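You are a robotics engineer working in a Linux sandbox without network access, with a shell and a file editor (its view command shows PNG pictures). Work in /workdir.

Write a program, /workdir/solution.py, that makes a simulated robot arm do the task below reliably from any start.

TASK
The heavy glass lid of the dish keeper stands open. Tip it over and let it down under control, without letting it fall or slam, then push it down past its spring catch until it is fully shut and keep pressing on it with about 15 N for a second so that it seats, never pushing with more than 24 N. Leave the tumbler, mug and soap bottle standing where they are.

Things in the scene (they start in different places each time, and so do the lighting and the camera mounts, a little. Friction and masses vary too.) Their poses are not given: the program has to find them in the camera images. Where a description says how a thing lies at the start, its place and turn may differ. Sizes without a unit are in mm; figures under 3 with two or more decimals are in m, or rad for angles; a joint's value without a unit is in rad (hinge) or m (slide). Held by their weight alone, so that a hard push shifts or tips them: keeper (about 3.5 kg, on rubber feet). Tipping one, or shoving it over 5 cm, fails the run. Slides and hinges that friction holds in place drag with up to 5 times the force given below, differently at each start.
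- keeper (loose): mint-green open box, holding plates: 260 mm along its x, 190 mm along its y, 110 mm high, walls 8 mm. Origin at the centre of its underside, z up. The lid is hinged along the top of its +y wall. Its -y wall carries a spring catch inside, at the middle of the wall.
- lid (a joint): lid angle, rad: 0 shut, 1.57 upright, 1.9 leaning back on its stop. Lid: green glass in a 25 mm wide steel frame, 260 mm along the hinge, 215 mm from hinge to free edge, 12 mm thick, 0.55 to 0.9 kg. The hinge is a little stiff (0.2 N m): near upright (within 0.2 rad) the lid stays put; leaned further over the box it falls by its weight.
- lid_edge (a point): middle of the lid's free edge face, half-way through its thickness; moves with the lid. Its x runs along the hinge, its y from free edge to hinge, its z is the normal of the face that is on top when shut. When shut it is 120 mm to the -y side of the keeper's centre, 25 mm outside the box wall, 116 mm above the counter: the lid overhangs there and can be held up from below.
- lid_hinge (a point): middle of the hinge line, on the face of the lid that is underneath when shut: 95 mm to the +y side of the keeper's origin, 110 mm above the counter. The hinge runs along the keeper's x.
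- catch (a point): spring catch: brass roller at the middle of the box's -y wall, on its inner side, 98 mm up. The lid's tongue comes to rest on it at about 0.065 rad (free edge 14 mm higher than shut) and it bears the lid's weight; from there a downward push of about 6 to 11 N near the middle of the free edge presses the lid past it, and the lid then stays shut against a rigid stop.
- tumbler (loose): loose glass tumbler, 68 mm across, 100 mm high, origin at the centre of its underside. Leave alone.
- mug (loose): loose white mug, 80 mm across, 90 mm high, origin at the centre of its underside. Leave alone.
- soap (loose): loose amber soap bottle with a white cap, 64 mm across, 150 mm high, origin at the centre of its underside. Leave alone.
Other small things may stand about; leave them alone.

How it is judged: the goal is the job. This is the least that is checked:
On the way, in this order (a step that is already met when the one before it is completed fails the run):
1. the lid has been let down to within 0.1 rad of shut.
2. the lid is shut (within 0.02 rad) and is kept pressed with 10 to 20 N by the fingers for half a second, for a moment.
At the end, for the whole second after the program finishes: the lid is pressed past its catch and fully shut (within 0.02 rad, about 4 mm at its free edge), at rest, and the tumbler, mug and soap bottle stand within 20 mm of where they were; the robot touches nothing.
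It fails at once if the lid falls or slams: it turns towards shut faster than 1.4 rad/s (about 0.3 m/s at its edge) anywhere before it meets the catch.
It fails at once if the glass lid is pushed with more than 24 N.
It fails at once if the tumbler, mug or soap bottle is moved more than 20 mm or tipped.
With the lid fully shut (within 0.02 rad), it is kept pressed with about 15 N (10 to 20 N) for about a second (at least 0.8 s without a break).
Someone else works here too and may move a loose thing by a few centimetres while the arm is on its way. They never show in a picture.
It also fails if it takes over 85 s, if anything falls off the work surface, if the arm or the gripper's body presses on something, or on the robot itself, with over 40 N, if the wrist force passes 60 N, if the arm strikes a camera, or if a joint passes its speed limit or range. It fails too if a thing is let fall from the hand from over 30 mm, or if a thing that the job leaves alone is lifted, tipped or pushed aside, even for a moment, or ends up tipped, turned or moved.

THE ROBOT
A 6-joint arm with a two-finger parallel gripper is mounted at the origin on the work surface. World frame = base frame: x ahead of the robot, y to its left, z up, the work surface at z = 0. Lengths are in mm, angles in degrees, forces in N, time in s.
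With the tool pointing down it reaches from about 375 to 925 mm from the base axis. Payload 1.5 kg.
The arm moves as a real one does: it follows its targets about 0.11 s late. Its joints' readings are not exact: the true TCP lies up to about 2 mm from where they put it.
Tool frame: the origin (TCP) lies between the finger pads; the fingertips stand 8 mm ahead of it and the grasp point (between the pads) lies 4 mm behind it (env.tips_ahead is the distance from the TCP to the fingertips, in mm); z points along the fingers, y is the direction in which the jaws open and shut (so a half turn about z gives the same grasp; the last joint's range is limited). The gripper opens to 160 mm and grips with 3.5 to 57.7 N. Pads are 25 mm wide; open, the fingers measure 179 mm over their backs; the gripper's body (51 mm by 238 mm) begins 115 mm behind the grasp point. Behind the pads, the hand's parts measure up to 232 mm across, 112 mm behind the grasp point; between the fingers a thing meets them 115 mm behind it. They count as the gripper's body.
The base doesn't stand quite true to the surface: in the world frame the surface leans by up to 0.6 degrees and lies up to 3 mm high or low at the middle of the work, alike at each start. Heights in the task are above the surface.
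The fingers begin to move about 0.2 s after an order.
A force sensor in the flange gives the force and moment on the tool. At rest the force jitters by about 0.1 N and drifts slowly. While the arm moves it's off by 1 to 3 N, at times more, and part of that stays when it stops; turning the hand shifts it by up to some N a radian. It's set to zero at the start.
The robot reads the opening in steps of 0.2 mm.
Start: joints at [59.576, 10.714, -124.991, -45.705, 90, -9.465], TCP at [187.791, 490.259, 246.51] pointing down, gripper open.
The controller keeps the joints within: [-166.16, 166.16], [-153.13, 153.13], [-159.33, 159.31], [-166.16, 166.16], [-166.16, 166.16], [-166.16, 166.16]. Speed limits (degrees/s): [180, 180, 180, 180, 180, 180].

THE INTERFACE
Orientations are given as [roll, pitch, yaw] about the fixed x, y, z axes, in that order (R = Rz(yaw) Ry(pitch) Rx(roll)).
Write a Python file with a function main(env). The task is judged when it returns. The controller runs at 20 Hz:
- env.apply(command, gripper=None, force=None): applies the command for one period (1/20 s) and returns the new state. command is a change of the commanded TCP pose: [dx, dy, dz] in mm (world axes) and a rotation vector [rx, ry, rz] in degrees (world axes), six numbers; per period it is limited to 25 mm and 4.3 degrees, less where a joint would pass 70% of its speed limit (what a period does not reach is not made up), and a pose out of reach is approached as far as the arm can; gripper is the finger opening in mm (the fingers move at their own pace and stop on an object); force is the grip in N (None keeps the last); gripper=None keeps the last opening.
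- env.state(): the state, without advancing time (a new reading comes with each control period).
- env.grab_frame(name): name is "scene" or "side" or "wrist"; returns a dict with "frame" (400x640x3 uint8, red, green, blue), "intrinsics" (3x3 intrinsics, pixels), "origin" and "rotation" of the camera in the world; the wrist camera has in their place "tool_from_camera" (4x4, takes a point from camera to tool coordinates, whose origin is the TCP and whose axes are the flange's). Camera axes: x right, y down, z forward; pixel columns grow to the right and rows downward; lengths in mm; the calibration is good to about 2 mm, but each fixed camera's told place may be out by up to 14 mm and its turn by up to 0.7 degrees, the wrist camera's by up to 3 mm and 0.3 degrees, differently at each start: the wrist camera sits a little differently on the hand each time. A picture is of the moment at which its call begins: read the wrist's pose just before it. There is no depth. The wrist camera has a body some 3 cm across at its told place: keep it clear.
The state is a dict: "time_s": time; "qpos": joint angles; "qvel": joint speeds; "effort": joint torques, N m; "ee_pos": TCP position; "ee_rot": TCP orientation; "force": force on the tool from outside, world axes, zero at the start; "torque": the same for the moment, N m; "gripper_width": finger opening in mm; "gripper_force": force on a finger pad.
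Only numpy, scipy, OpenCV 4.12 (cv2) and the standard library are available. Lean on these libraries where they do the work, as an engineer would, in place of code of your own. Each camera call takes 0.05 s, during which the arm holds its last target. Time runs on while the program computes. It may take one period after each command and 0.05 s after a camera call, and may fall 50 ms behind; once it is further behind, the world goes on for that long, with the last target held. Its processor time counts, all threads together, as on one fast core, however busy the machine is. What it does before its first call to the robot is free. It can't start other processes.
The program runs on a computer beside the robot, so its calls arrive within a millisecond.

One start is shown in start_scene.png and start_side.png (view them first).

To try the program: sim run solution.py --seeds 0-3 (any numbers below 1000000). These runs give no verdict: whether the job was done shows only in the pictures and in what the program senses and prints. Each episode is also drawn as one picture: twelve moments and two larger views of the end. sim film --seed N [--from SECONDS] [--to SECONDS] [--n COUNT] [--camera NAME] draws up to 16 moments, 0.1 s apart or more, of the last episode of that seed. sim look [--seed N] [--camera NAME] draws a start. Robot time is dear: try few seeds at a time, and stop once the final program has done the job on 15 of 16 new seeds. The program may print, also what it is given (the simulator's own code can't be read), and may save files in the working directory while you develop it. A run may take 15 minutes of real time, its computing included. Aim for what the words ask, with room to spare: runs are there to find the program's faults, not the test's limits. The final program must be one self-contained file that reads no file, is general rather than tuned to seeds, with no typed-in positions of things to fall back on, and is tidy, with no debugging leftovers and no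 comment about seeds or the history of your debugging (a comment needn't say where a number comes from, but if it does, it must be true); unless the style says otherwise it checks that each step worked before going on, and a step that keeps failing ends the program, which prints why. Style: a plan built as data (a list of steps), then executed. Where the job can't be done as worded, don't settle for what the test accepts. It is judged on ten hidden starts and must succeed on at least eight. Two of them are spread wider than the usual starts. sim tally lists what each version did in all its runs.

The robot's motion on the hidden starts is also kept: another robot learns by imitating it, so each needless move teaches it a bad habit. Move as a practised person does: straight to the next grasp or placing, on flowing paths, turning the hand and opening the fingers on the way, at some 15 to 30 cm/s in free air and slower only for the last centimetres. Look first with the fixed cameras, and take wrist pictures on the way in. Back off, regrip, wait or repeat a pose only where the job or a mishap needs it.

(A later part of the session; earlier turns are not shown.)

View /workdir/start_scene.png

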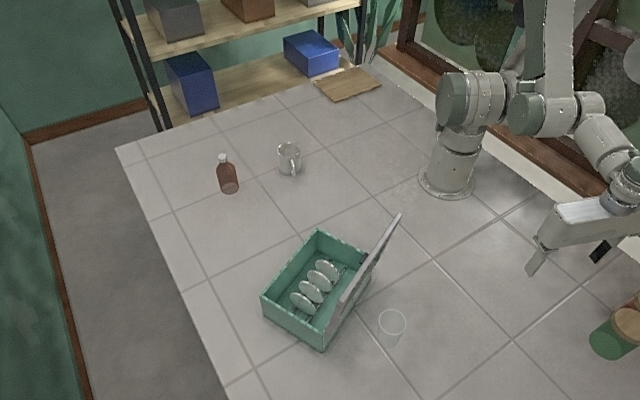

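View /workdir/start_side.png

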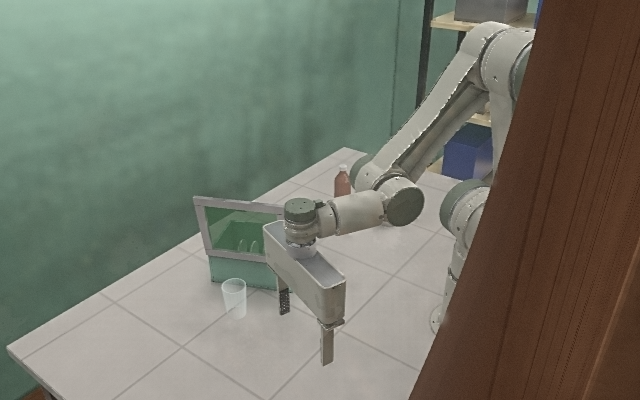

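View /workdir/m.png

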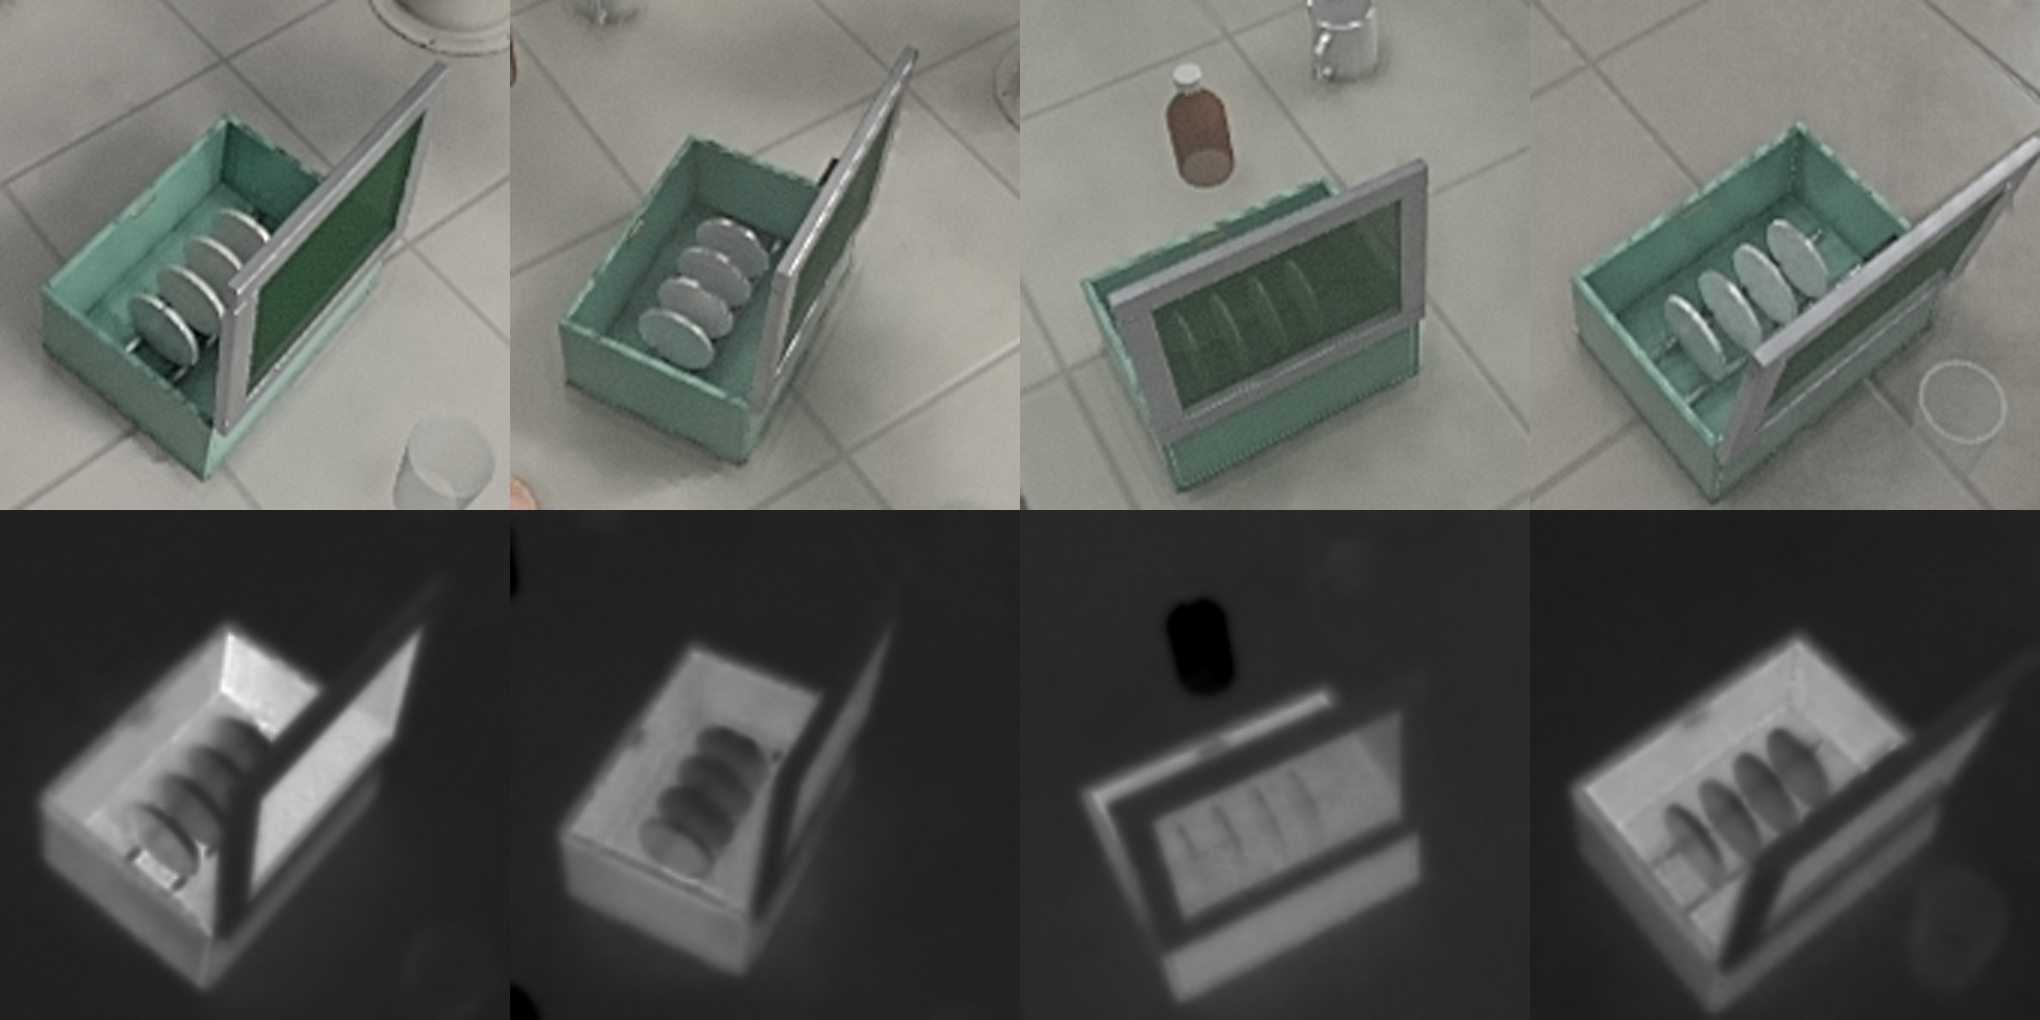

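```bash
cd /workdir; cat > vis.py <<'E'
import itertools
import cv2, numpy as np
from scipy.optimize import minimize, least_squares
from scipy.spatial.transform import Rotation as Rot
cv2.setNumThreads(1)
BOX=np.array([[-130,-95,0],[130,95,110.]]); HINGE=np.array([0,95,110.])
LID=np.array([[-130,-215,0],[130,0,12.]])
GLASS=np.array([[-105,-190,0],[105,-25,12.]])
def corners(b): return np.array(list(itertools.product(*b.T)))
def rx(a): c,s=np.cos(a),np.sin(a); return np.array([[1,0,0],[0,c,-s],[0,s,c]])
def rz(a): c,s=np.cos(a),np.sin(a); return np.array([[c,-s,0],[s,c,0],[0,0,1]])
def frames(p):
    R=rz(p[3]); t=np.array(p[:3]); return (R,t),(R@rx(-p[4]),t+R@HINGE)
class View:
    def __init__(s,shot,state=None):
        s.rgb=shot['frame']; s.K=shot['intrinsics']
        if 'origin' in shot:
            s.R=Rot.from_euler('xyz',shot['rotation'],degrees=True).as_matrix(); s.o=np.array(shot['origin'])
        else:
            R=Rot.from_euler('xyz',state['ee_rot'],degrees=True).as_matrix(); T=shot['tool_from_camera']
            s.R=R@T[:3,:3]; s.o=state['ee_pos']+R@T[:3,3]
        f=s.rgb.astype(np.float32); g=cv2.GaussianBlur(f,(0,0),.8)
        s.green=(g[...,1]-g[...,0])/(g[...,1]+g[...,0]+10)
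    def project(s,P):
        c=(P-s.o)@s.R; return (c[:,:2]/c[:,2:])*s.K[[0,1],[0,1]]+s.K[:2,2]
    def on_plane(s,uv,z):
        d=np.c_[(uv-s.K[:2,2])/s.K[[0,1],[0,1]],np.ones(len(uv))]@s.R.T
        return s.o+d*((z-s.o[2])/d[:,2:])
CB,CL,CG=corners(BOX),corners(LID),corners(GLASS)
def render(v,p,shape,off):
    (R,t),(Rl,tl)=frames(p)
    uv=v.project(np.vstack([CB@R.T+t,CL@Rl.T+tl,CG@Rl.T+tl]))
    uv=np.round((uv-off)*16).astype(np.int32)
    m=np.zeros(shape,np.uint8)
    cv2.fillConvexPoly(m,cv2.convexHull(uv[:8]),255,cv2.LINE_8,4)
    cv2.fillConvexPoly(m,cv2.convexHull(uv[8:16]),0,cv2.LINE_8,4)
    top=((v.o-tl)@Rl)[2]>6
    cv2.fillConvexPoly(m,uv[16:][int(top)::2][[0,1,3,2]],255,cv2.LINE_8,4)
    return m
def coarse(v):
    h,w=v.green.shape
    vv,uu=np.mgrid[:h,:w]
    P=v.on_plane(np.c_[uu.ravel(),vv.ravel()],80).reshape(h,w,3)
    zone=(P[...,0]>250)&(P[...,0]<950)&(abs(P[...,1])<450)
    g=v.green-np.median(v.green[zone])
    m=((g>.06)&zone).astype(np.uint8)
    n,lab,st,cen=cv2.connectedComponentsWithStats(cv2.morphologyEx(m,cv2.MORPH_CLOSE,np.ones((13,13),np.uint8)))
    k=1+np.argmax(st[1:,4]); x,y,bw,bh=st[k,:4]
    x0,y0=max(x-30,0),max(y-30,0)
    W=np.clip((g-.045)/.035,-1,1)[y0:y+bh+30,x0:x+bw+30].astype(np.float32)
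    c=v.on_plane(cen[k:k+1],90)[0]
    def cost(q):
        m=render(v,[q[0],q[1],0,q[2],q[3]],W.shape,(x0,y0))
        return -cv2.mean(W,m)[0]*cv2.countNonZero(m)
    seeds=[]
    for yaw in np.radians(np.arange(-180,180,12)):
        for a in (1.45,1.68,1.9):
            q=np.array([c[0],c[1],yaw,a])
            M=cv2.moments(render(v,[c[0],c[1],0,yaw,a],W.shape,(x0,y0)),True)
            q[:2]+=(c-v.on_plane(np.array([[M['m10']/M['m00']+x0,M['m01']/M['m00']+y0]]),90)[0])[:2]
            seeds.append((cost(q),q))
    seeds.sort(key=lambda s:s[0])
    res=[minimize(cost,q,method='Nelder-Mead',options=dict(initial_simplex=q+np.vstack([np.zeros(4),np.diag([12,12,.1,.12])]),maxfev=110)) for _,q in seeds[:6]]
    b=min(res,key=lambda r:r.fun)
    return np.array([b.x[0],b.x[1],0,b.x[2],b.x[3]]),-b.fun/W.clip(0).sum(),sorted((round(r.fun),round(np.degrees(r.x[2]))) for r in res)
def draw(v,p,img=None,k=1):
    img=cv2.resize(v.rgb[...,::-1],None,fx=k,fy=k,interpolation=cv2.INTER_CUBIC) if img is None else img
    (R,t),(Rl,tl)=frames(p)
    for C,(r,o) in ((CB,(R,t)),(CL,(Rl,tl))):
        uv=((v.project(C@r.T+o)+.5)*k-.5)
        for i in range(8):
            for b in (1,2,4):
                if not i&b: cv2.line(img,tuple((uv[i]*16).astype(int).tolist()),tuple((uv[i|b]*16).astype(int).tolist()),(0,0,255),1,cv2.LINE_AA,4)
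    return img
if __name__=='__main__':
    import pickle,time
    np.set_printoptions(precision=2,suppress=True)
    im=[]
    for i in range(20):
        d=pickle.load(open(f'data/start{i}.pkl','rb')); t=time.time(); v=View(d['scene']); p,q,r=coarse(v)
        f=v.rgb.astype(float); m=((f[...,0]-f[...,1])/(f[...,0]+f[...,1]+10)>.15).astype(np.uint8); m[:130]=0;m[240:]=0;m[:,:150]=0;m[:,350:]=0
        yy,xx=np.nonzero(m); s=v.on_plane(np.array([[np.median(xx),np.median(yy)]]),60)[0]
        print(i,p,round(q,2),round(time.time()-t,2),'soap',s[:2],((s-p[:3])@rz(p[3]))[:2],r[:6])
        im.append(draw(v,p)[100:400,150:500])
    cv2.imwrite('m.png',np.vstack([np.hstack(im[i:i+5]) for i in range(0,20,5)]))
E
python3 vis.py
```

View /workdir/m.png

```text
0 [522.25 -82.74   0.    -0.8    1.71] 0.97 0.15 soap [nan nan] [nan nan] [(-4300, -46), (-4299, -46), (-4298, -46), (-4298, -46), (-4297, -46), (-3413, -46)]
1 [503.37 177.94   0.     0.23   1.53] 0.96 0.12 soap [ 630.55 -365.13] [  -1.69 -557.77] [(-6111, 13), (-6110, 14), (-5204, 13), (-5201, 13), (-5187, 13), (-5185, 13)]
2 [448.13  16.73   0.    -0.3    1.63] 0.93 0.11 soap [ 644.29 -343.69] [ 294.49 -285.75] [(-4355, -17), (-4352, -17), (-4352, -17), (-4350, -17), (-4335, -17), (-3584, -17)]
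3 [465.23 -91.3    0.     0.19   1.47] 0.98 0.1 soap [ 590.69 -316.59] [  80.88 -244.86] [(-4967, 11), (-4964, 11), (-4957, 11), (-4944, 10), (-3776, 11), (-3768, 10)]
4 [615.6  106.8    0.     0.18   1.62] 0.98 0.1 soap [nan nan] [nan nan] [(-5756, 10), (-5753, 10), (-5723, 10), (-4750, 10), (-4740, 10), (-4541, 11)]
5 [475.62 100.78   0.    -0.24   1.47] 0.98 0.1 soap [ 674.03 -384.41] [ 309.57 -423.02] [(-5451, -14), (-5450, -14), (-5450, -14), (-5449, -14), (-4086, -14), (-4078, -14)]
6 [540.7   72.71   0.    -0.31   1.75] 0.9 0.1 soap [nan nan] [nan nan] [(-4151, -18), (-4148, -18), (-4142, -18), (-3359, -18), (-3355, -19), (-2883, -22)]
7 [479.    32.07   0.    -0.22   1.54] 0.96 0.1 soap [nan nan] [nan nan] [(-4981, -13), (-4976, -13), (-4973, -12), (-4973, -12), (-4970, -13), (-3882, -13)]
8 [577.1  211.13   0.     0.04   1.73] 0.98 0.1 soap [ 604.54 -441.43] [   2.34 -653.13] [(-6042, 2), (-5435, 1), (-5432, 2), (-5432, 2), (-5428, 2), (-5425, 2)]
9 [641.33  -9.9    0.     0.3    1.65] 0.97 0.1 soap [ 690.97 -302.34] [ -40.28 -293.88] [(-5574, 17), (-5572, 17), (-5569, 18), (-4698, 17), (-4682, 17), (-4682, 18)]
10 [694.54 -32.57   0.    -0.03   1.6 ] 0.95 0.1 soap [nan nan] [nan nan] [(-4405, -2), (-4386, -2), (-4381, -2), (-4364, -2), (-4317, -1), (-3368, -3)]
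11 [517.25 166.32   0.    -0.31   1.5 ] 0.96 0.1 soap [ 591.77 -392.05] [ 239.75 -509.75] [(-5634, -18), (-5625, -18), (-5611, -18), (-4458, -18), (-4458, -18), (-4439, -18)]
12 [459.87 156.98   0.     0.29   1.54] 0.92 0.1 soap [nan nan] [nan nan] [(-4997, 17), (-4993, 17), (-4202, 16), (-4197, 16), (-4193, 16), (-4177, 16)]
13 [580.68  40.94   0.    -0.02   1.48] 0.97 0.1 soap [ 723.41 -742.54] [ 158.87 -780.36] [(-5455, -1), (-5448, -2), (-5441, -1), (-4428, -2), (-4428, -2), (-4428, -2)]
14 [542.94  50.63   0.     0.55   1.63] 0.87 0.1 soap [nan nan] [nan nan] [(-3971, 32), (-3950, 32), (-3943, 32), (-3650, 30), (-3649, 30), (-3635, 30)]
15 [672.2   61.47   0.    -0.03   1.63] 0.95 0.1 soap [nan nan] [nan nan] [(-5839, -2), (-5839, -2), (-5832, -2), (-4822, -2), (-4795, -3), (-4751, -4)]
16 [511.09 176.77   0.    -0.03   1.63] 0.95 0.1 soap [ 652.17 -292.56] [ 154.88 -464.95] [(-6301, -2), (-6299, -2), (-5424, -2), (-5415, -2), (-5096, -3), (-5086, -3)]
17 [516.09 -60.08   0.    -0.26   1.5 ] 0.98 0.1 soap [ 625.31 -345.  ] [ 177.72 -248.04] [(-4850, -15), (-4849, -15), (-4848, -15), (-4847, -15), (-4845, -15), (-4844, -15)]
18 [575.88   7.35   0.    -0.32   1.76] 0.97 0.1 soap [ 677.53 -433.74] [ 236.03 -386.24] [(-4932, -18), (-4919, -19), (-4213, -19), (-4212, -19), (-4207, -19), (-4179, -17)]
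19 [632.86   8.69   0.    -0.78   1.55] 0.96 0.09 soap [nan nan] [nan nan] [(-5107, -45), (-5106, -45), (-5102, -45), (-5083, -45), (-3888, -44), (-3857, -45)]
numpy/_core/fromnumeric.py:3860: RuntimeWarning: Mean of empty slice.
  return _methods._mean(a, axis=axis, dtype=dtype,
numpy/_core/_methods.py:144: RuntimeWarning: invalid value encountered in scalar divide
  ret = ret.dtype.type(ret / rcount)
```

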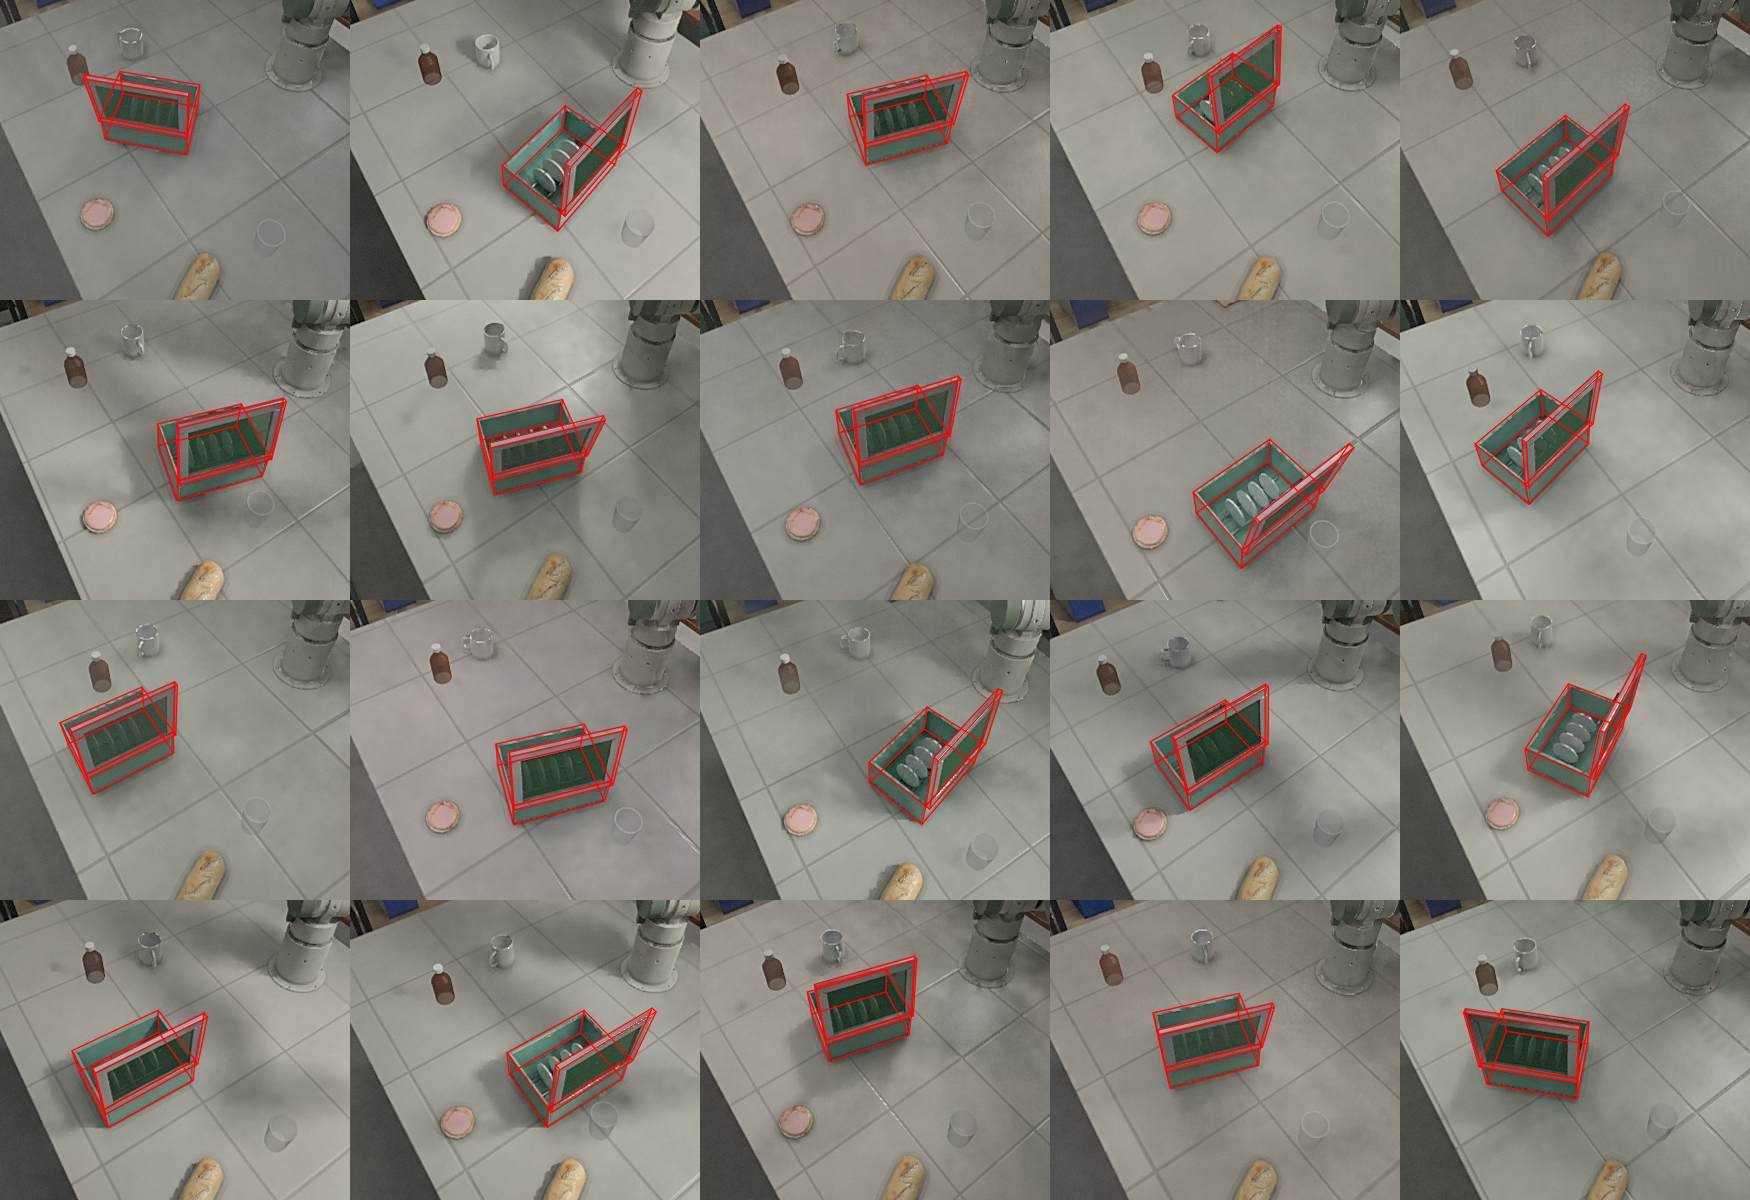

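```bash
cd /workdir; (sed '/^if __name__/,$d' vis.py; cat <<'E'
import pickle,hashlib
def main(env):
    s=env.state(); sc=env.grab_frame('scene'); p,q,_=coarse(View(sc))
    (R,t),(Rl,tl)=frames(p)
    edge=tl+Rl@np.array([0,-215,6.])
    Rg=Rot.from_matrix(R@rx(np.pi/2-p[4])@rx(np.pi)); s=env.state()
    R0=Rot.from_euler('xyz',s['ee_rot'],degrees=True); P0=s['ee_pos']
    up=-Rg.as_matrix()[:,2]; P3=edge+up*40; P2=P3+up*110; P1=P0+[0,0,170]
    rv=(Rg*R0.inv()).as_rotvec(degrees=True)
    log=[];shots=[];last=P0;lu=0;N=56
    for i in range(1,N+45):
        u=min(i/N,1);u=u*u*(3-2*u)
        P=(1-u)**3*P0+3*u*(1-u)**2*P1+3*u*u*(1-u)*P2+u**3*P3
        w=min(u/.85,1)
        s=env.apply(np.r_[P-last,rv*(w-lu)],gripper=160 if i<20 else 90 if i<N+18 else 20,force=10);last=P;lu=w
        log.append((s,P,(Rot.from_rotvec(rv*w,degrees=True)*R0).as_matrix()))
        if i in (30,38,46,N+15,N+44):
            s=env.state();shots.append((env.grab_frame('wrist'),s))
    h=hashlib.md5(sc['frame'].tobytes()).hexdigest()[:6];print('H',h)
    pickle.dump(dict(scene=sc,p=p,log=log,shots=shots),open(f'/workdir/data/p_{h}.pkl','wb'))
E
) > probe.py; cat > ren.py <<'E'
import re,os,sys
t=open('g.log').read()
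for s,h in re.findall(r'seed (\d+):.*?H (\w+)',t,re.S): os.rename(f'data/p_{h}.pkl',f'data/{sys.argv[1]}{s}.pkl')
E
for s in 0 8 10 14; do sim run probe.py --seeds $s; done > g.log; cat g.log; python3 ren.py probe; python3 - <<'E'
from vis import *
import pickle
np.set_printoptions(precision=1,suppress=True,linewidth=200)
rows=[]
for i in (0,8,10,14):
    d=pickle.load(open(f'data/probe{i}.pkl','rb'))
    rows.append(np.hstack([draw(View(*s),d['p']) for s in [d['shots'][k] for k in (1,3,4)]]))
    if i==10:
        for s,P,R in d['log']: print(round(s['time_s'],2),P,s['ee_pos']-P,(Rot.from_euler('xyz',s['ee_rot'],degrees=True)*Rot.from_matrix(R).inv()).as_rotvec(degrees=True),s['force'],round(s['gripper_width'],1),s['effort'])
cv2.imwrite('m.png',np.vstack(rows))
E
```

View /workdir/m.png

```text
seed 0: ran (6.66 s, 0.06 s of it while the program computed)
  peaks (forces smoothed over 0.04 s; joint_speed as a share of its limit): {'wrist_N': 6.63, 'joint_speed': 0.31}
  printed:
    H 8e45bf
seed 0 drawn, picture: /workdir/pics/film_23_0.png
1 run
seed 8: ran (6.66 s, 0.06 s of it while the program computed)
  peaks (forces smoothed over 0.04 s; joint_speed as a share of its limit): {'wrist_N': 4.47, 'joint_speed': 0.19}
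  printed:
    H c48854
seed 8 drawn, picture: /workdir/pics/film_24_8.png
1 run
seed 10: ran (6.66 s, 0.06 s of it while the program computed)
  peaks (forces smoothed over 0.04 s; joint_speed as a share of its limit): {'wrist_N': 6.85, 'joint_speed': 0.29}
  printed:
    H 2b39e3
seed 10 drawn, picture: /workdir/pics/film_25_10.png
1 run
seed 14: ran (6.65 s, 0.05 s of it while the program computed)
  peaks (forces smoothed over 0.04 s; joint_speed as a share of its limit): {'wrist_N': 4.48, 'joint_speed': 0.24}
  printed:
    H 5bac55
seed 14 drawn, picture: /workdir/pics/film_26_14.png
1 run
0.16 [184.5 484.8 239.4] [ 0.1  0.1 -0.3] [ 0.  -0.   0.1] [-0.1  0.2 -0.5] 160.0 [ -0.3 -32.4  20.   -4.9  -0.    0.1]
0.21 [184.6 484.8 240.8] [ 0.   0.1 -1.8] [0.  0.  0.3] [-0.   0.2 -0.3] 160.0 [ -0.3 -38.4  23.1  -4.5  -0.    0.2]
0.26 [184.6 484.7 243.1] [-0.1  0.  -3.7] [-0.   0.   0.5] [-0.1 -0.1 -1.4] 160.0 [ -0.2 -42.7  25.   -4.7  -0.1   0.2]
0.31 [184.9 484.5 246.3] [ 0.   0.8 -4.7] [ 0.1 -0.   0.8] [-0.9 -0.  -1. ] 160.0 [ -0.8 -43.5  25.   -4.7  -0.2   0.2]
0.36 [185.3 484.2 250.2] [ 0.3  2.3 -4.8] [ 0.3 -0.1  1.1] [-0.5 -0.6 -0.7] 160.0 [ -2.6 -41.8  23.8  -4.5  -0.2   0.2]
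0.41 [186.1 483.6 254.9] [ 0.3  3.9 -4.8] [ 0.5 -0.3  1.4] [-0.4 -0.2 -0.2] 160.0 [ -4.4 -39.9  23.   -4.3  -0.2   0.2]
0.46 [187.3 482.6 260.2] [-0.2  5.4 -5. ] [ 0.6 -0.3  1.7] [-0.2  0.2 -1.3] 160.0 [ -5.3 -38.5  23.1  -4.3  -0.2   0.2]
0.51 [189.1 481.2 266.2] [-0.9  6.6 -5.4] [ 0.7 -0.4  1.9] [-1.   0.6  0.6] 160.0 [ -5.6 -36.7  23.   -4.4  -0.2   0.2]
0.56 [191.6 479.2 272.7] [-2.2  7.8 -6.2] [ 0.8 -0.4  2.2] [-1.2  0.7 -1.3] 160.0 [ -6.2 -36.3  23.4  -4.4  -0.2   0.2]
0.61 [194.9 476.6 279.6] [-3.8  8.9 -7.3] [ 0.7 -0.4  2.4] [-0.9  1.2 -1. ] 160.0 [ -7.  -36.1  24.   -4.5  -0.2   0.1]
0.66 [199.1 473.3 287. ] [-5.6 10.2 -8.2] [ 0.7 -0.4  2.7] [-1.   0.1 -1.4] 160.0 [ -7.6 -35.6  24.4  -4.6  -0.2   0.1]
0.71 [204.3 469.2 294.6] [-7.7 11.8 -9. ] [ 0.7 -0.5  2.9] [-0.1  0.9 -1.3] 160.0 [ -8.3 -34.5  24.5  -4.5  -0.3   0.1]
0.76 [210.7 464.2 302.6] [-9.9 13.6 -9.5] [ 0.7 -0.5  3.1] [-0.6  0.9 -1.1] 160.0 [ -9.  -33.1  24.6  -4.5  -0.3   0.1]
0.81 [218.2 458.2 310.7] [-12.2  15.5  -9.8] [ 0.7 -0.5  3.3] [-1.9  1.  -1.6] 160.0 [ -9.6 -31.6  24.8  -4.5  -0.3   0.1]
0.86 [227.  451.3 318.9] [-14.7  17.5 -10.1] [ 0.7 -0.5  3.5] [-0.8  1.1 -1.4] 160.0 [-10.2 -30.   25.1  -4.6  -0.3   0.1]
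0.91 [237.1 443.3 327.1] [-17.3  19.6 -10.1] [ 0.7 -0.5  3.7] [-0.6  1.2 -1.1] 160.0 [-10.6 -28.2  25.4  -4.6  -0.3   0.1]
0.96 [248.5 434.4 335.4] [-20.   21.7 -10.1] [ 0.7 -0.6  3.8] [-0.8  1.3 -1.3] 160.0 [-11.  -26.2  25.8  -4.6  -0.3   0.1]
1.01 [261.1 424.4 343.5] [-22.6  23.9  -9.9] [ 0.7 -0.6  4. ] [-0.6  0.3 -2.4] 160.0 [-11.3 -24.   26.2  -4.6  -0.3   0.1]
1.06 [275.  413.4 351.5] [-25.2  26.   -9.5] [ 0.7 -0.6  4.1] [-0.6  0.9 -0.2] 160.0 [-11.3 -21.7  26.5  -4.6  -0.3   0.1]
1.11 [290.1 401.5 359.2] [-27.7  28.1  -9. ] [ 0.7 -0.7  4.2] [-0.7  1.2 -0.4] 160.0 [-11.3 -19.3  27.   -4.7  -0.3   0.1]
1.16 [306.3 388.7 366.7] [-30.1  30.1  -8.4] [ 0.7 -0.7  4.3] [-1.  -0.3  0.2] 160.0 [-11.  -16.9  27.3  -4.7  -0.3  -0.1]
1.21 [323.5 375.1 373.8] [-32.3  32.   -7.6] [ 0.7 -0.7  4.4] [-0.8  1.9 -1.5] 160.0 [-10.5 -14.7  27.7  -4.7  -0.3  -0.1]
1.26 [341.7 360.8 380.5] [-34.4  33.7  -6.8] [ 0.7 -0.8  4.5] [-0.9  2.   0.3] 160.0 [ -9.8 -12.8  28.   -4.7  -0.3  -0.2]
1.31 [360.6 345.8 386.8] [-36.1  35.3  -5.8] [ 0.6 -0.8  4.5] [0.7 1.1 1.1] 155.6 [ -8.9 -11.1  28.3  -4.8  -0.2  -0.1]
1.36 [380.2 330.3 392.6] [-37.6  36.6  -4.8] [ 0.6 -0.8  4.6] [0.5 1.6 2.2] 147.5 [ -7.2 -10.1  28.3  -4.7  -0.2  -0.1]
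1.41 [400.3 314.4 397.9] [-38.9  37.7  -3.7] [ 0.6 -0.9  4.6] [-0.9 -0.3  0.3] 138.0 [-4.9 -4.4 28.3 -4.8 -0.2 -0.1]
1.46 [420.8 298.2 402.6] [-40.2  38.7  -2.3] [ 0.5 -1.   4.6] [ 0.3 -1.3 -0.3] 128.1 [-3.4 -3.5 28.3 -4.9 -0.2 -0.2]
1.51 [441.4 281.9 406.8] [-41.5  40.   -0.9] [ 0.5 -1.   4.6] [1.8 0.7 0. ] 118.0 [-3.1 -4.1 27.9 -4.6 -0.2 -0.1]
1.56 [462.  265.6 410.3] [-42.8  41.    0. ] [ 0.5 -1.   4.6] [-0.4  1.2 -1.1] 107.9 [-2.4 -6.2 28.1 -4.7 -0.2 -0.1]
1.61 [482.4 249.4 413.2] [-43.9  41.9   0.9] [ 0.4 -1.   4.6] [-0.   0.9  0.6] 97.8 [-2.1 -8.3 28.5 -4.7 -0.2 -0.1]
1.71 [502.5 233.5 415.5] [-27.7  28.6   3.9] [ 0.1 -1.2  2.7] [ 7.1 -4.1  2.4] 90.9 [ 17.1 -36.4  19.   -3.6   0.7  -0.2]
1.76 [522.1 217.9 417.2] [-39.6  38.1   2.3] [ 0.3 -0.8  3.9] [-4.8  4.7 -1.5] 90.3 [-16.7  -5.6  35.9  -5.1  -0.3  -0.1]
1.81 [541.1 202.9 418.3] [-44.6  42.3   3.1] [ 0.4 -0.8  4.5] [-2.4  3.9 -0.3] 90.1 [-21.5   3.3  36.8  -5.4  -0.8   0.2]
1.86 [559.2 188.5 418.7] [-43.2  40.9   4.7] [ 0.1 -0.9  4.4] [1.6 0.  0.4] 90.1 [ -3.4 -11.4  29.6  -4.4   0.    0.1]
1.91 [576.5 174.8 418.5] [-41.7  40.8   6.1] [ 0.2 -1.   4.4] [ 0.7  2.9 -1.1] 90.1 [ -0.8 -20.9  27.1  -4.6  -0.4   0.2]
1.96 [592.7 161.9 417.8] [-39.2  38.8   7.4] [ 0.1 -1.   4.3] [0.2 2.3 0.2] 90.1 [  1.1 -25.9  25.8  -4.4  -0.1   0.2]
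2.01 [607.7 149.9 416.5] [-36.7  36.6   8. ] [ 0.  -0.9  4.2] [ 1.5  0.6 -0.6] 90.1 [  3.1 -30.7  25.6  -4.5  -0.1   0.2]
2.06 [621.6 138.8 414.8] [-34.5  34.8   8.4] [ 0.  -0.9  4.1] [ 2.5  2.1 -1.1] 90.1 [  2.4 -34.4  25.8  -4.7  -0.2   0.2]
2.16 [634.3 128.7 412.6] [-20.2  21.8   6.5] [-0.2 -0.8  2.5] [ 6.5 -3.2  0.8] 90.1 [ 12.6 -61.7  18.8  -4.1   0.3   0.2]
2.21 [645.6 119.6 409.9] [-26.2  26.3   6.5] [-0.1 -0.5  3.2] [-1.2  0.8 -2.3] 90.1 [ -3.3 -28.2  34.6  -5.8   0.1   0.2]
2.26 [655.7 111.5 406.9] [-26.9  29.6   9.6] [ 0.  -0.7  3.7] [-0.3  5.3  1.1] 90.1 [-13.3 -21.3  31.   -5.8  -0.4   0.2]
2.31 [664.5 104.4 403.6] [-24.5  26.6  11.6] [-0.2 -0.8  3.6] [ 1.4 -0.6  0.1] 90.1 [ -2.2 -31.2  23.9  -5.5  -0.    0.1]
2.36 [672.   98.3 400.1] [-21.9  24.3  11.8] [-0.2 -0.8  2.3] [ 2.1 -0.1  0.3] 90.1 [  2.6 -42.9  22.9  -5.8  -0.1  -0. ]
2.41 [678.4  93.2 396.4] [-19.6  22.8  11.3] [-0.2 -0.7  1.1] [ 2.   1.6 -0.5] 90.1 [  0.6 -48.2  23.9  -6.1  -0.2  -0. ]
2.46 [683.6  88.9 392.6] [-17.3  20.5  10.8] [-0.2 -0.7  0.4] [ 1.8  0.7 -0.2] 90.1 [  1.2 -50.   24.3  -6.1  -0.2  -0.2]
2.51 [687.8  85.4 388.8] [-15.1  18.5  10.5] [-0.3 -0.6  0.1] [ 1.6  1.  -0. ] 90.1 [  1.9 -51.2  24.8  -6.1  -0.1  -0.1]
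2.61 [691.1  82.7 385. ] [-9.5 13.7  7.1] [-0.3 -0.6 -0.1] [ 3.3  0.3 -0.8] 90.1 [  3.  -59.   25.9  -5.9  -0.1  -0.2]
2.66 [693.6  80.6 381.3] [-10.2  14.5   9. ] [-0.3 -0.6 -0. ] [ 0.5  1.7 -2.3] 90.1 [ -0.9 -45.4  28.8  -7.    0.   -0.2]
2.71 [695.4  79.1 377.9] [-8.7 15.4 12.4] [-0.2 -1.   0.1] [0.9 2.2 0.4] 90.1 [ -5.2 -39.6  25.9  -5.8   0.   -0.1]
2.76 [696.6  78.  374.7] [-6.7 14.3 14.2] [-0.2 -1.2  0.1] [ 1.2  1.8 -0.1] 90.1 [ -3.1 -40.6  22.7  -5.3   0.   -0.2]
2.81 [697.4  77.3 371.8] [-5.5 13.1 13.8] [-0.2 -1.2  0.1] [ 2.   1.9 -0.3] 90.1 [ -0.6 -45.5  20.9  -5.8   0.1  -0.2]
2.86 [697.8  76.9 369.4] [-4.8 12.4 12.5] [-0.2 -1.1  0.1] [2.  1.1 0.1] 90.1 [ -1.  -48.9  22.6  -6.    0.1  -0.1]
2.91 [698.   76.6 367.4] [-4.3 11.8 11. ] [-0.2 -1.1  0.1] [ 1.5  1.2 -0.1] 90.1 [ -1.6 -49.   23.9  -6.    0.1  -0.1]
2.96 [698.1  76.5 365.9] [-4.1 11.4  9.5] [-0.2 -1.   0. ] [ 1.9  1.4 -0. ] 90.1 [ -1.8 -48.8  24.8  -6.    0.1  -0.1]
3.01 [698.1  76.5 365. ] [-4.  11.2  8.3] [-0.2 -1.   0.1] [ 1.5  1.4 -0.9] 90.1 [ -2.1 -48.3  25.3  -6.    0.1  -0.2]
3.06 [698.1  76.5 364.7] [-3.9 11.1  7.3] [-0.2 -1.   0.1] [ 1.2  1.2 -0.3] 90.1 [ -2.5 -47.4  25.3  -5.9   0.1  -0.1]
3.11 [698.1  76.5 364.7] [-3.7 11.1  6.6] [-0.2 -1.1  0.1] [ 1.   1.  -0.3] 90.1 [ -2.7 -46.6  25.2  -5.9   0.1  -0.1]
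3.16 [698.1  76.5 364.7] [-3.6 11.   6.5] [-0.2 -1.1  0.1] [ 1.1  1.1 -0.3] 90.1 [ -2.8 -45.7  24.6  -5.9   0.1  -0.1]
3.21 [698.1  76.5 364.7] [-3.4 11.   6.7] [-0.2 -1.1  0.1] [1.3 1.2 0.1] 90.1 [ -2.9 -45.5  24.2  -5.9   0.1  -0.1]
3.26 [698.1  76.5 364.7] [-3.2 11.   7. ] [-0.2 -1.2  0.1] [1.2 1.4 0.4] 90.1 [ -2.9 -45.1  24.2  -5.9   0.2  -0.1]
3.31 [698.1  76.5 364.7] [-3.2 10.9  6.9] [-0.2 -1.2  0.1] [ 1.3  1.2 -0. ] 90.1 [ -2.9 -44.7  24.1  -5.9   0.1  -0.2]
3.36 [698.1  76.5 364.7] [-3.3 10.9  6.7] [-0.2 -1.1  0. ] [ 1.   1.4 -0.2] 90.1 [ -2.8 -44.4  24.   -5.9   0.1  -0.1]
3.41 [698.1  76.5 364.7] [-3.2 10.8  6.8] [-0.2 -1.2  0. ] [1.2 1.5 0.4] 90.1 [ -2.8 -44.5  24.   -5.9   0.1  -0.1]
3.46 [698.1  76.5 364.7] [-3.2 10.8  6.9] [-0.2 -1.2  0. ] [1.  1.5 0.6] 90.1 [ -2.8 -44.1  23.9  -5.8   0.1  -0.2]
3.51 [698.1  76.5 364.7] [-3.2 10.8  6.7] [-0.2 -1.1  0. ] [1.1 1.3 0.1] 90.1 [ -2.9 -44.2  23.8  -5.8   0.1  -0.1]
3.56 [698.1  76.5 364.7] [-3.2 10.7  6.6] [-0.2 -1.1  0. ] [ 1.6  1.6 -0.6] 90.1 [ -2.8 -44.6  23.7  -5.8   0.1  -0.1]
3.61 [698.1  76.5 364.7] [-3.2 10.7  6.6] [-0.2 -1.1  0. ] [ 1.2  1.6 -0.1] 90.1 [ -2.8 -44.6  23.7  -5.8   0.1  -0.2]
3.66 [698.1  76.5 364.7] [-3.2 10.7  6.5] [-0.2 -1.1  0. ] [1.5 1.4 0. ] 90.1 [ -2.8 -44.5  23.6  -5.8   0.1  -0.1]
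3.71 [698.1  76.5 364.7] [-3.2 10.7  6.5] [-0.2 -1.1  0. ] [1.5 1.5 0.1] 90.1 [ -2.8 -44.5  23.5  -5.8   0.1  -0.1]
3.76 [698.1  76.5 364.7] [-3.2 10.7  6.5] [-0.2 -1.1  0. ] [1.8 1.5 0.3] 90.1 [ -2.8 -44.5  23.4  -5.8   0.2  -0.1]
3.81 [698.1  76.5 364.7] [-3.2 10.7  6.5] [-0.2 -1.1  0. ] [ 1.5  1.5 -0.1] 90.1 [ -2.8 -44.5  23.3  -5.7   0.1  -0.1]
3.91 [698.1  76.5 364.7] [-3.2 10.7  6.4] [-0.2 -1.1  0. ] [1.5 1.1 0.1] 90.1 [ -2.8 -44.4  23.6  -5.8   0.1  -0.1]
3.96 [698.1  76.5 364.7] [-3.3 10.7  6.4] [-0.2 -1.1  0. ] [1.6 1.6 0. ] 90.1 [ -2.8 -44.4  23.6  -5.7   0.1  -0.1]
4.01 [698.1  76.5 364.7] [-3.3 10.7  6.3] [-0.2 -1.1  0. ] [1.7 1.7 0.2] 90.1 [ -2.8 -44.5  23.6  -5.7   0.1  -0.1]
4.06 [698.1  76.5 364.7] [-3.3 10.7  6.3] [-0.2 -1.1  0. ] [1.4 1.3 0. ] 90.1 [ -2.8 -44.5  23.6  -5.7   0.1  -0.1]
4.11 [698.1  76.5 364.7] [-3.3 10.7  6.3] [-0.2 -1.1  0. ] [ 1.6  1.4 -0.1] 90.1 [ -2.8 -44.5  23.6  -5.7   0.1  -0.2]
4.16 [698.1  76.5 364.7] [-3.3 10.7  6.3] [-0.2 -1.1  0. ] [1.6 1.2 0.3] 90.1 [ -2.9 -44.5  23.6  -5.7   0.2  -0.1]
4.21 [698.1  76.5 364.7] [-3.3 10.7  6.3] [-0.2 -1.1  0. ] [1.5 1.3 0.1] 85.5 [ -2.8 -44.5  23.6  -5.6   0.1  -0.1]
4.26 [698.1  76.5 364.7] [-3.3 10.7  6.3] [-0.2 -1.1  0. ] [1.7 1.2 0.2] 77.4 [ -2.8 -44.5  23.6  -5.6   0.1  -0.2]
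4.31 [698.1  76.5 364.7] [-3.3 10.7  6.3] [-0.2 -1.1  0. ] [1.6 1.3 0. ] 67.9 [ -2.8 -44.5  23.6  -5.6   0.2  -0.2]
4.36 [698.1  76.5 364.7] [-3.3 10.7  6.3] [-0.2 -1.1  0. ] [1.6 1.3 0.1] 58.0 [ -2.8 -44.5  23.6  -5.6   0.1  -0.1]
4.41 [698.1  76.5 364.7] [-3.3 10.7  6.3] [-0.2 -1.1  0. ] [1.7 1.2 0.1] 48.1 [ -2.9 -44.5  23.6  -5.6   0.1  -0.1]
4.46 [698.1  76.5 364.7] [-3.3 10.7  6.3] [-0.2 -1.1  0. ] [ 1.7  1.1 -0. ] 37.8 [ -2.8 -44.5  23.6  -5.6   0.1  -0.1]
4.51 [698.1  76.5 364.7] [-3.3 10.7  6.3] [-0.2 -1.1  0. ] [1.8 1.1 0.2] 27.9 [ -2.8 -44.4  23.6  -5.6   0.1  -0.1]
4.56 [698.1  76.5 364.7] [-3.3 10.7  6.3] [-0.2 -1.1  0. ] [1.7 1.2 0. ] 22.8 [ -2.8 -44.5  23.6  -5.6   0.1  -0.1]
4.61 [698.1  76.5 364.7] [-3.3 10.7  6.3] [-0.2 -1.1  0. ] [1.7 1.4 0. ] 21.0 [ -2.8 -44.5  23.6  -5.5   0.1  -0.1]
4.66 [698.1  76.5 364.7] [-3.3 10.7  6.3] [-0.2 -1.1  0. ] [ 1.6  1.3 -0.1] 20.4 [ -2.8 -44.4  23.6  -5.5   0.1  -0.2]
4.71 [698.1  76.5 364.7] [-3.3 10.7  6.3] [-0.2 -1.1  0. ] [1.6 1.3 0.1] 20.2 [ -2.9 -44.5  23.6  -5.5   0.1  -0.1]
4.76 [698.1  76.5 364.7] [-3.3 10.7  6.3] [-0.2 -1.1  0. ] [1.6 1.3 0. ] 20.0 [ -2.8 -44.5  23.6  -5.5   0.1  -0.1]
4.81 [698.1  76.5 364.7] [-3.3 10.7  6.3] [-0.2 -1.1  0. ] [ 1.7  1.2 -0.1] 20.0 [ -2.8 -44.5  23.6  -5.4   0.1  -0.1]
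4.86 [698.1  76.5 364.7] [-3.3 10.7  6.3] [-0.2 -1.1  0. ] [ 1.7  1.3 -0.1] 20.0 [ -2.9 -44.5  23.6  -5.5   0.1  -0.1]
4.91 [698.1  76.5 364.7] [-3.3 10.7  6.3] [-0.2 -1.1  0. ] [ 1.7  1.3 -0.1] 20.0 [ -2.9 -44.5  23.6  -5.5   0.1  -0.2]
4.96 [698.1  76.5 364.7] [-3.3 10.7  6.3] [-0.2 -1.1  0. ] [ 1.7  1.2 -0.2] 20.0 [ -2.8 -44.5  23.6  -5.5   0.1  -0.1]
5.01 [698.1  76.5 364.7] [-3.3 10.7  6.3] [-0.2 -1.1  0. ] [ 1.5  1.2 -0.1] 20.0 [ -2.8 -44.5  23.6  -5.5   0.1  -0.1]
5.06 [698.1  76.5 364.7] [-3.3 10.7  6.3] [-0.2 -1.1  0. ] [ 1.7  1.4 -0.1] 20.0 [ -2.8 -44.5  23.6  -5.5   0.1  -0.1]
5.11 [698.1  76.5 364.7] [-3.3 10.7  6.3] [-0.2 -1.1  0. ] [ 1.7  1.1 -0. ] 20.0 [ -2.9 -44.5  23.6  -5.5   0.1  -0.1]
5.16 [698.1  76.5 364.7] [-3.3 10.7  6.3] [-0.2 -1.1  0. ] [1.5 1.4 0.1] 20.0 [ -2.8 -44.5  23.6  -5.4   0.1  -0.1]
5.21 [698.1  76.5 364.7] [-3.3 10.7  6.3] [-0.2 -1.1  0. ] [ 1.4  1.6 -0.3] 20.0 [ -2.9 -44.5  23.6  -5.5   0.1  -0.1]
5.26 [698.1  76.5 364.7] [-3.3 10.7  6.3] [-0.2 -1.1  0. ] [ 1.6  1.4 -0.3] 20.0 [ -2.8 -44.5  23.6  -5.5   0.1  -0.1]
5.31 [698.1  76.5 364.7] [-3.3 10.7  6.3] [-0.2 -1.1  0. ] [1.3 1.4 0. ] 20.0 [ -2.8 -44.5  23.6  -5.5   0.1  -0.1]
```

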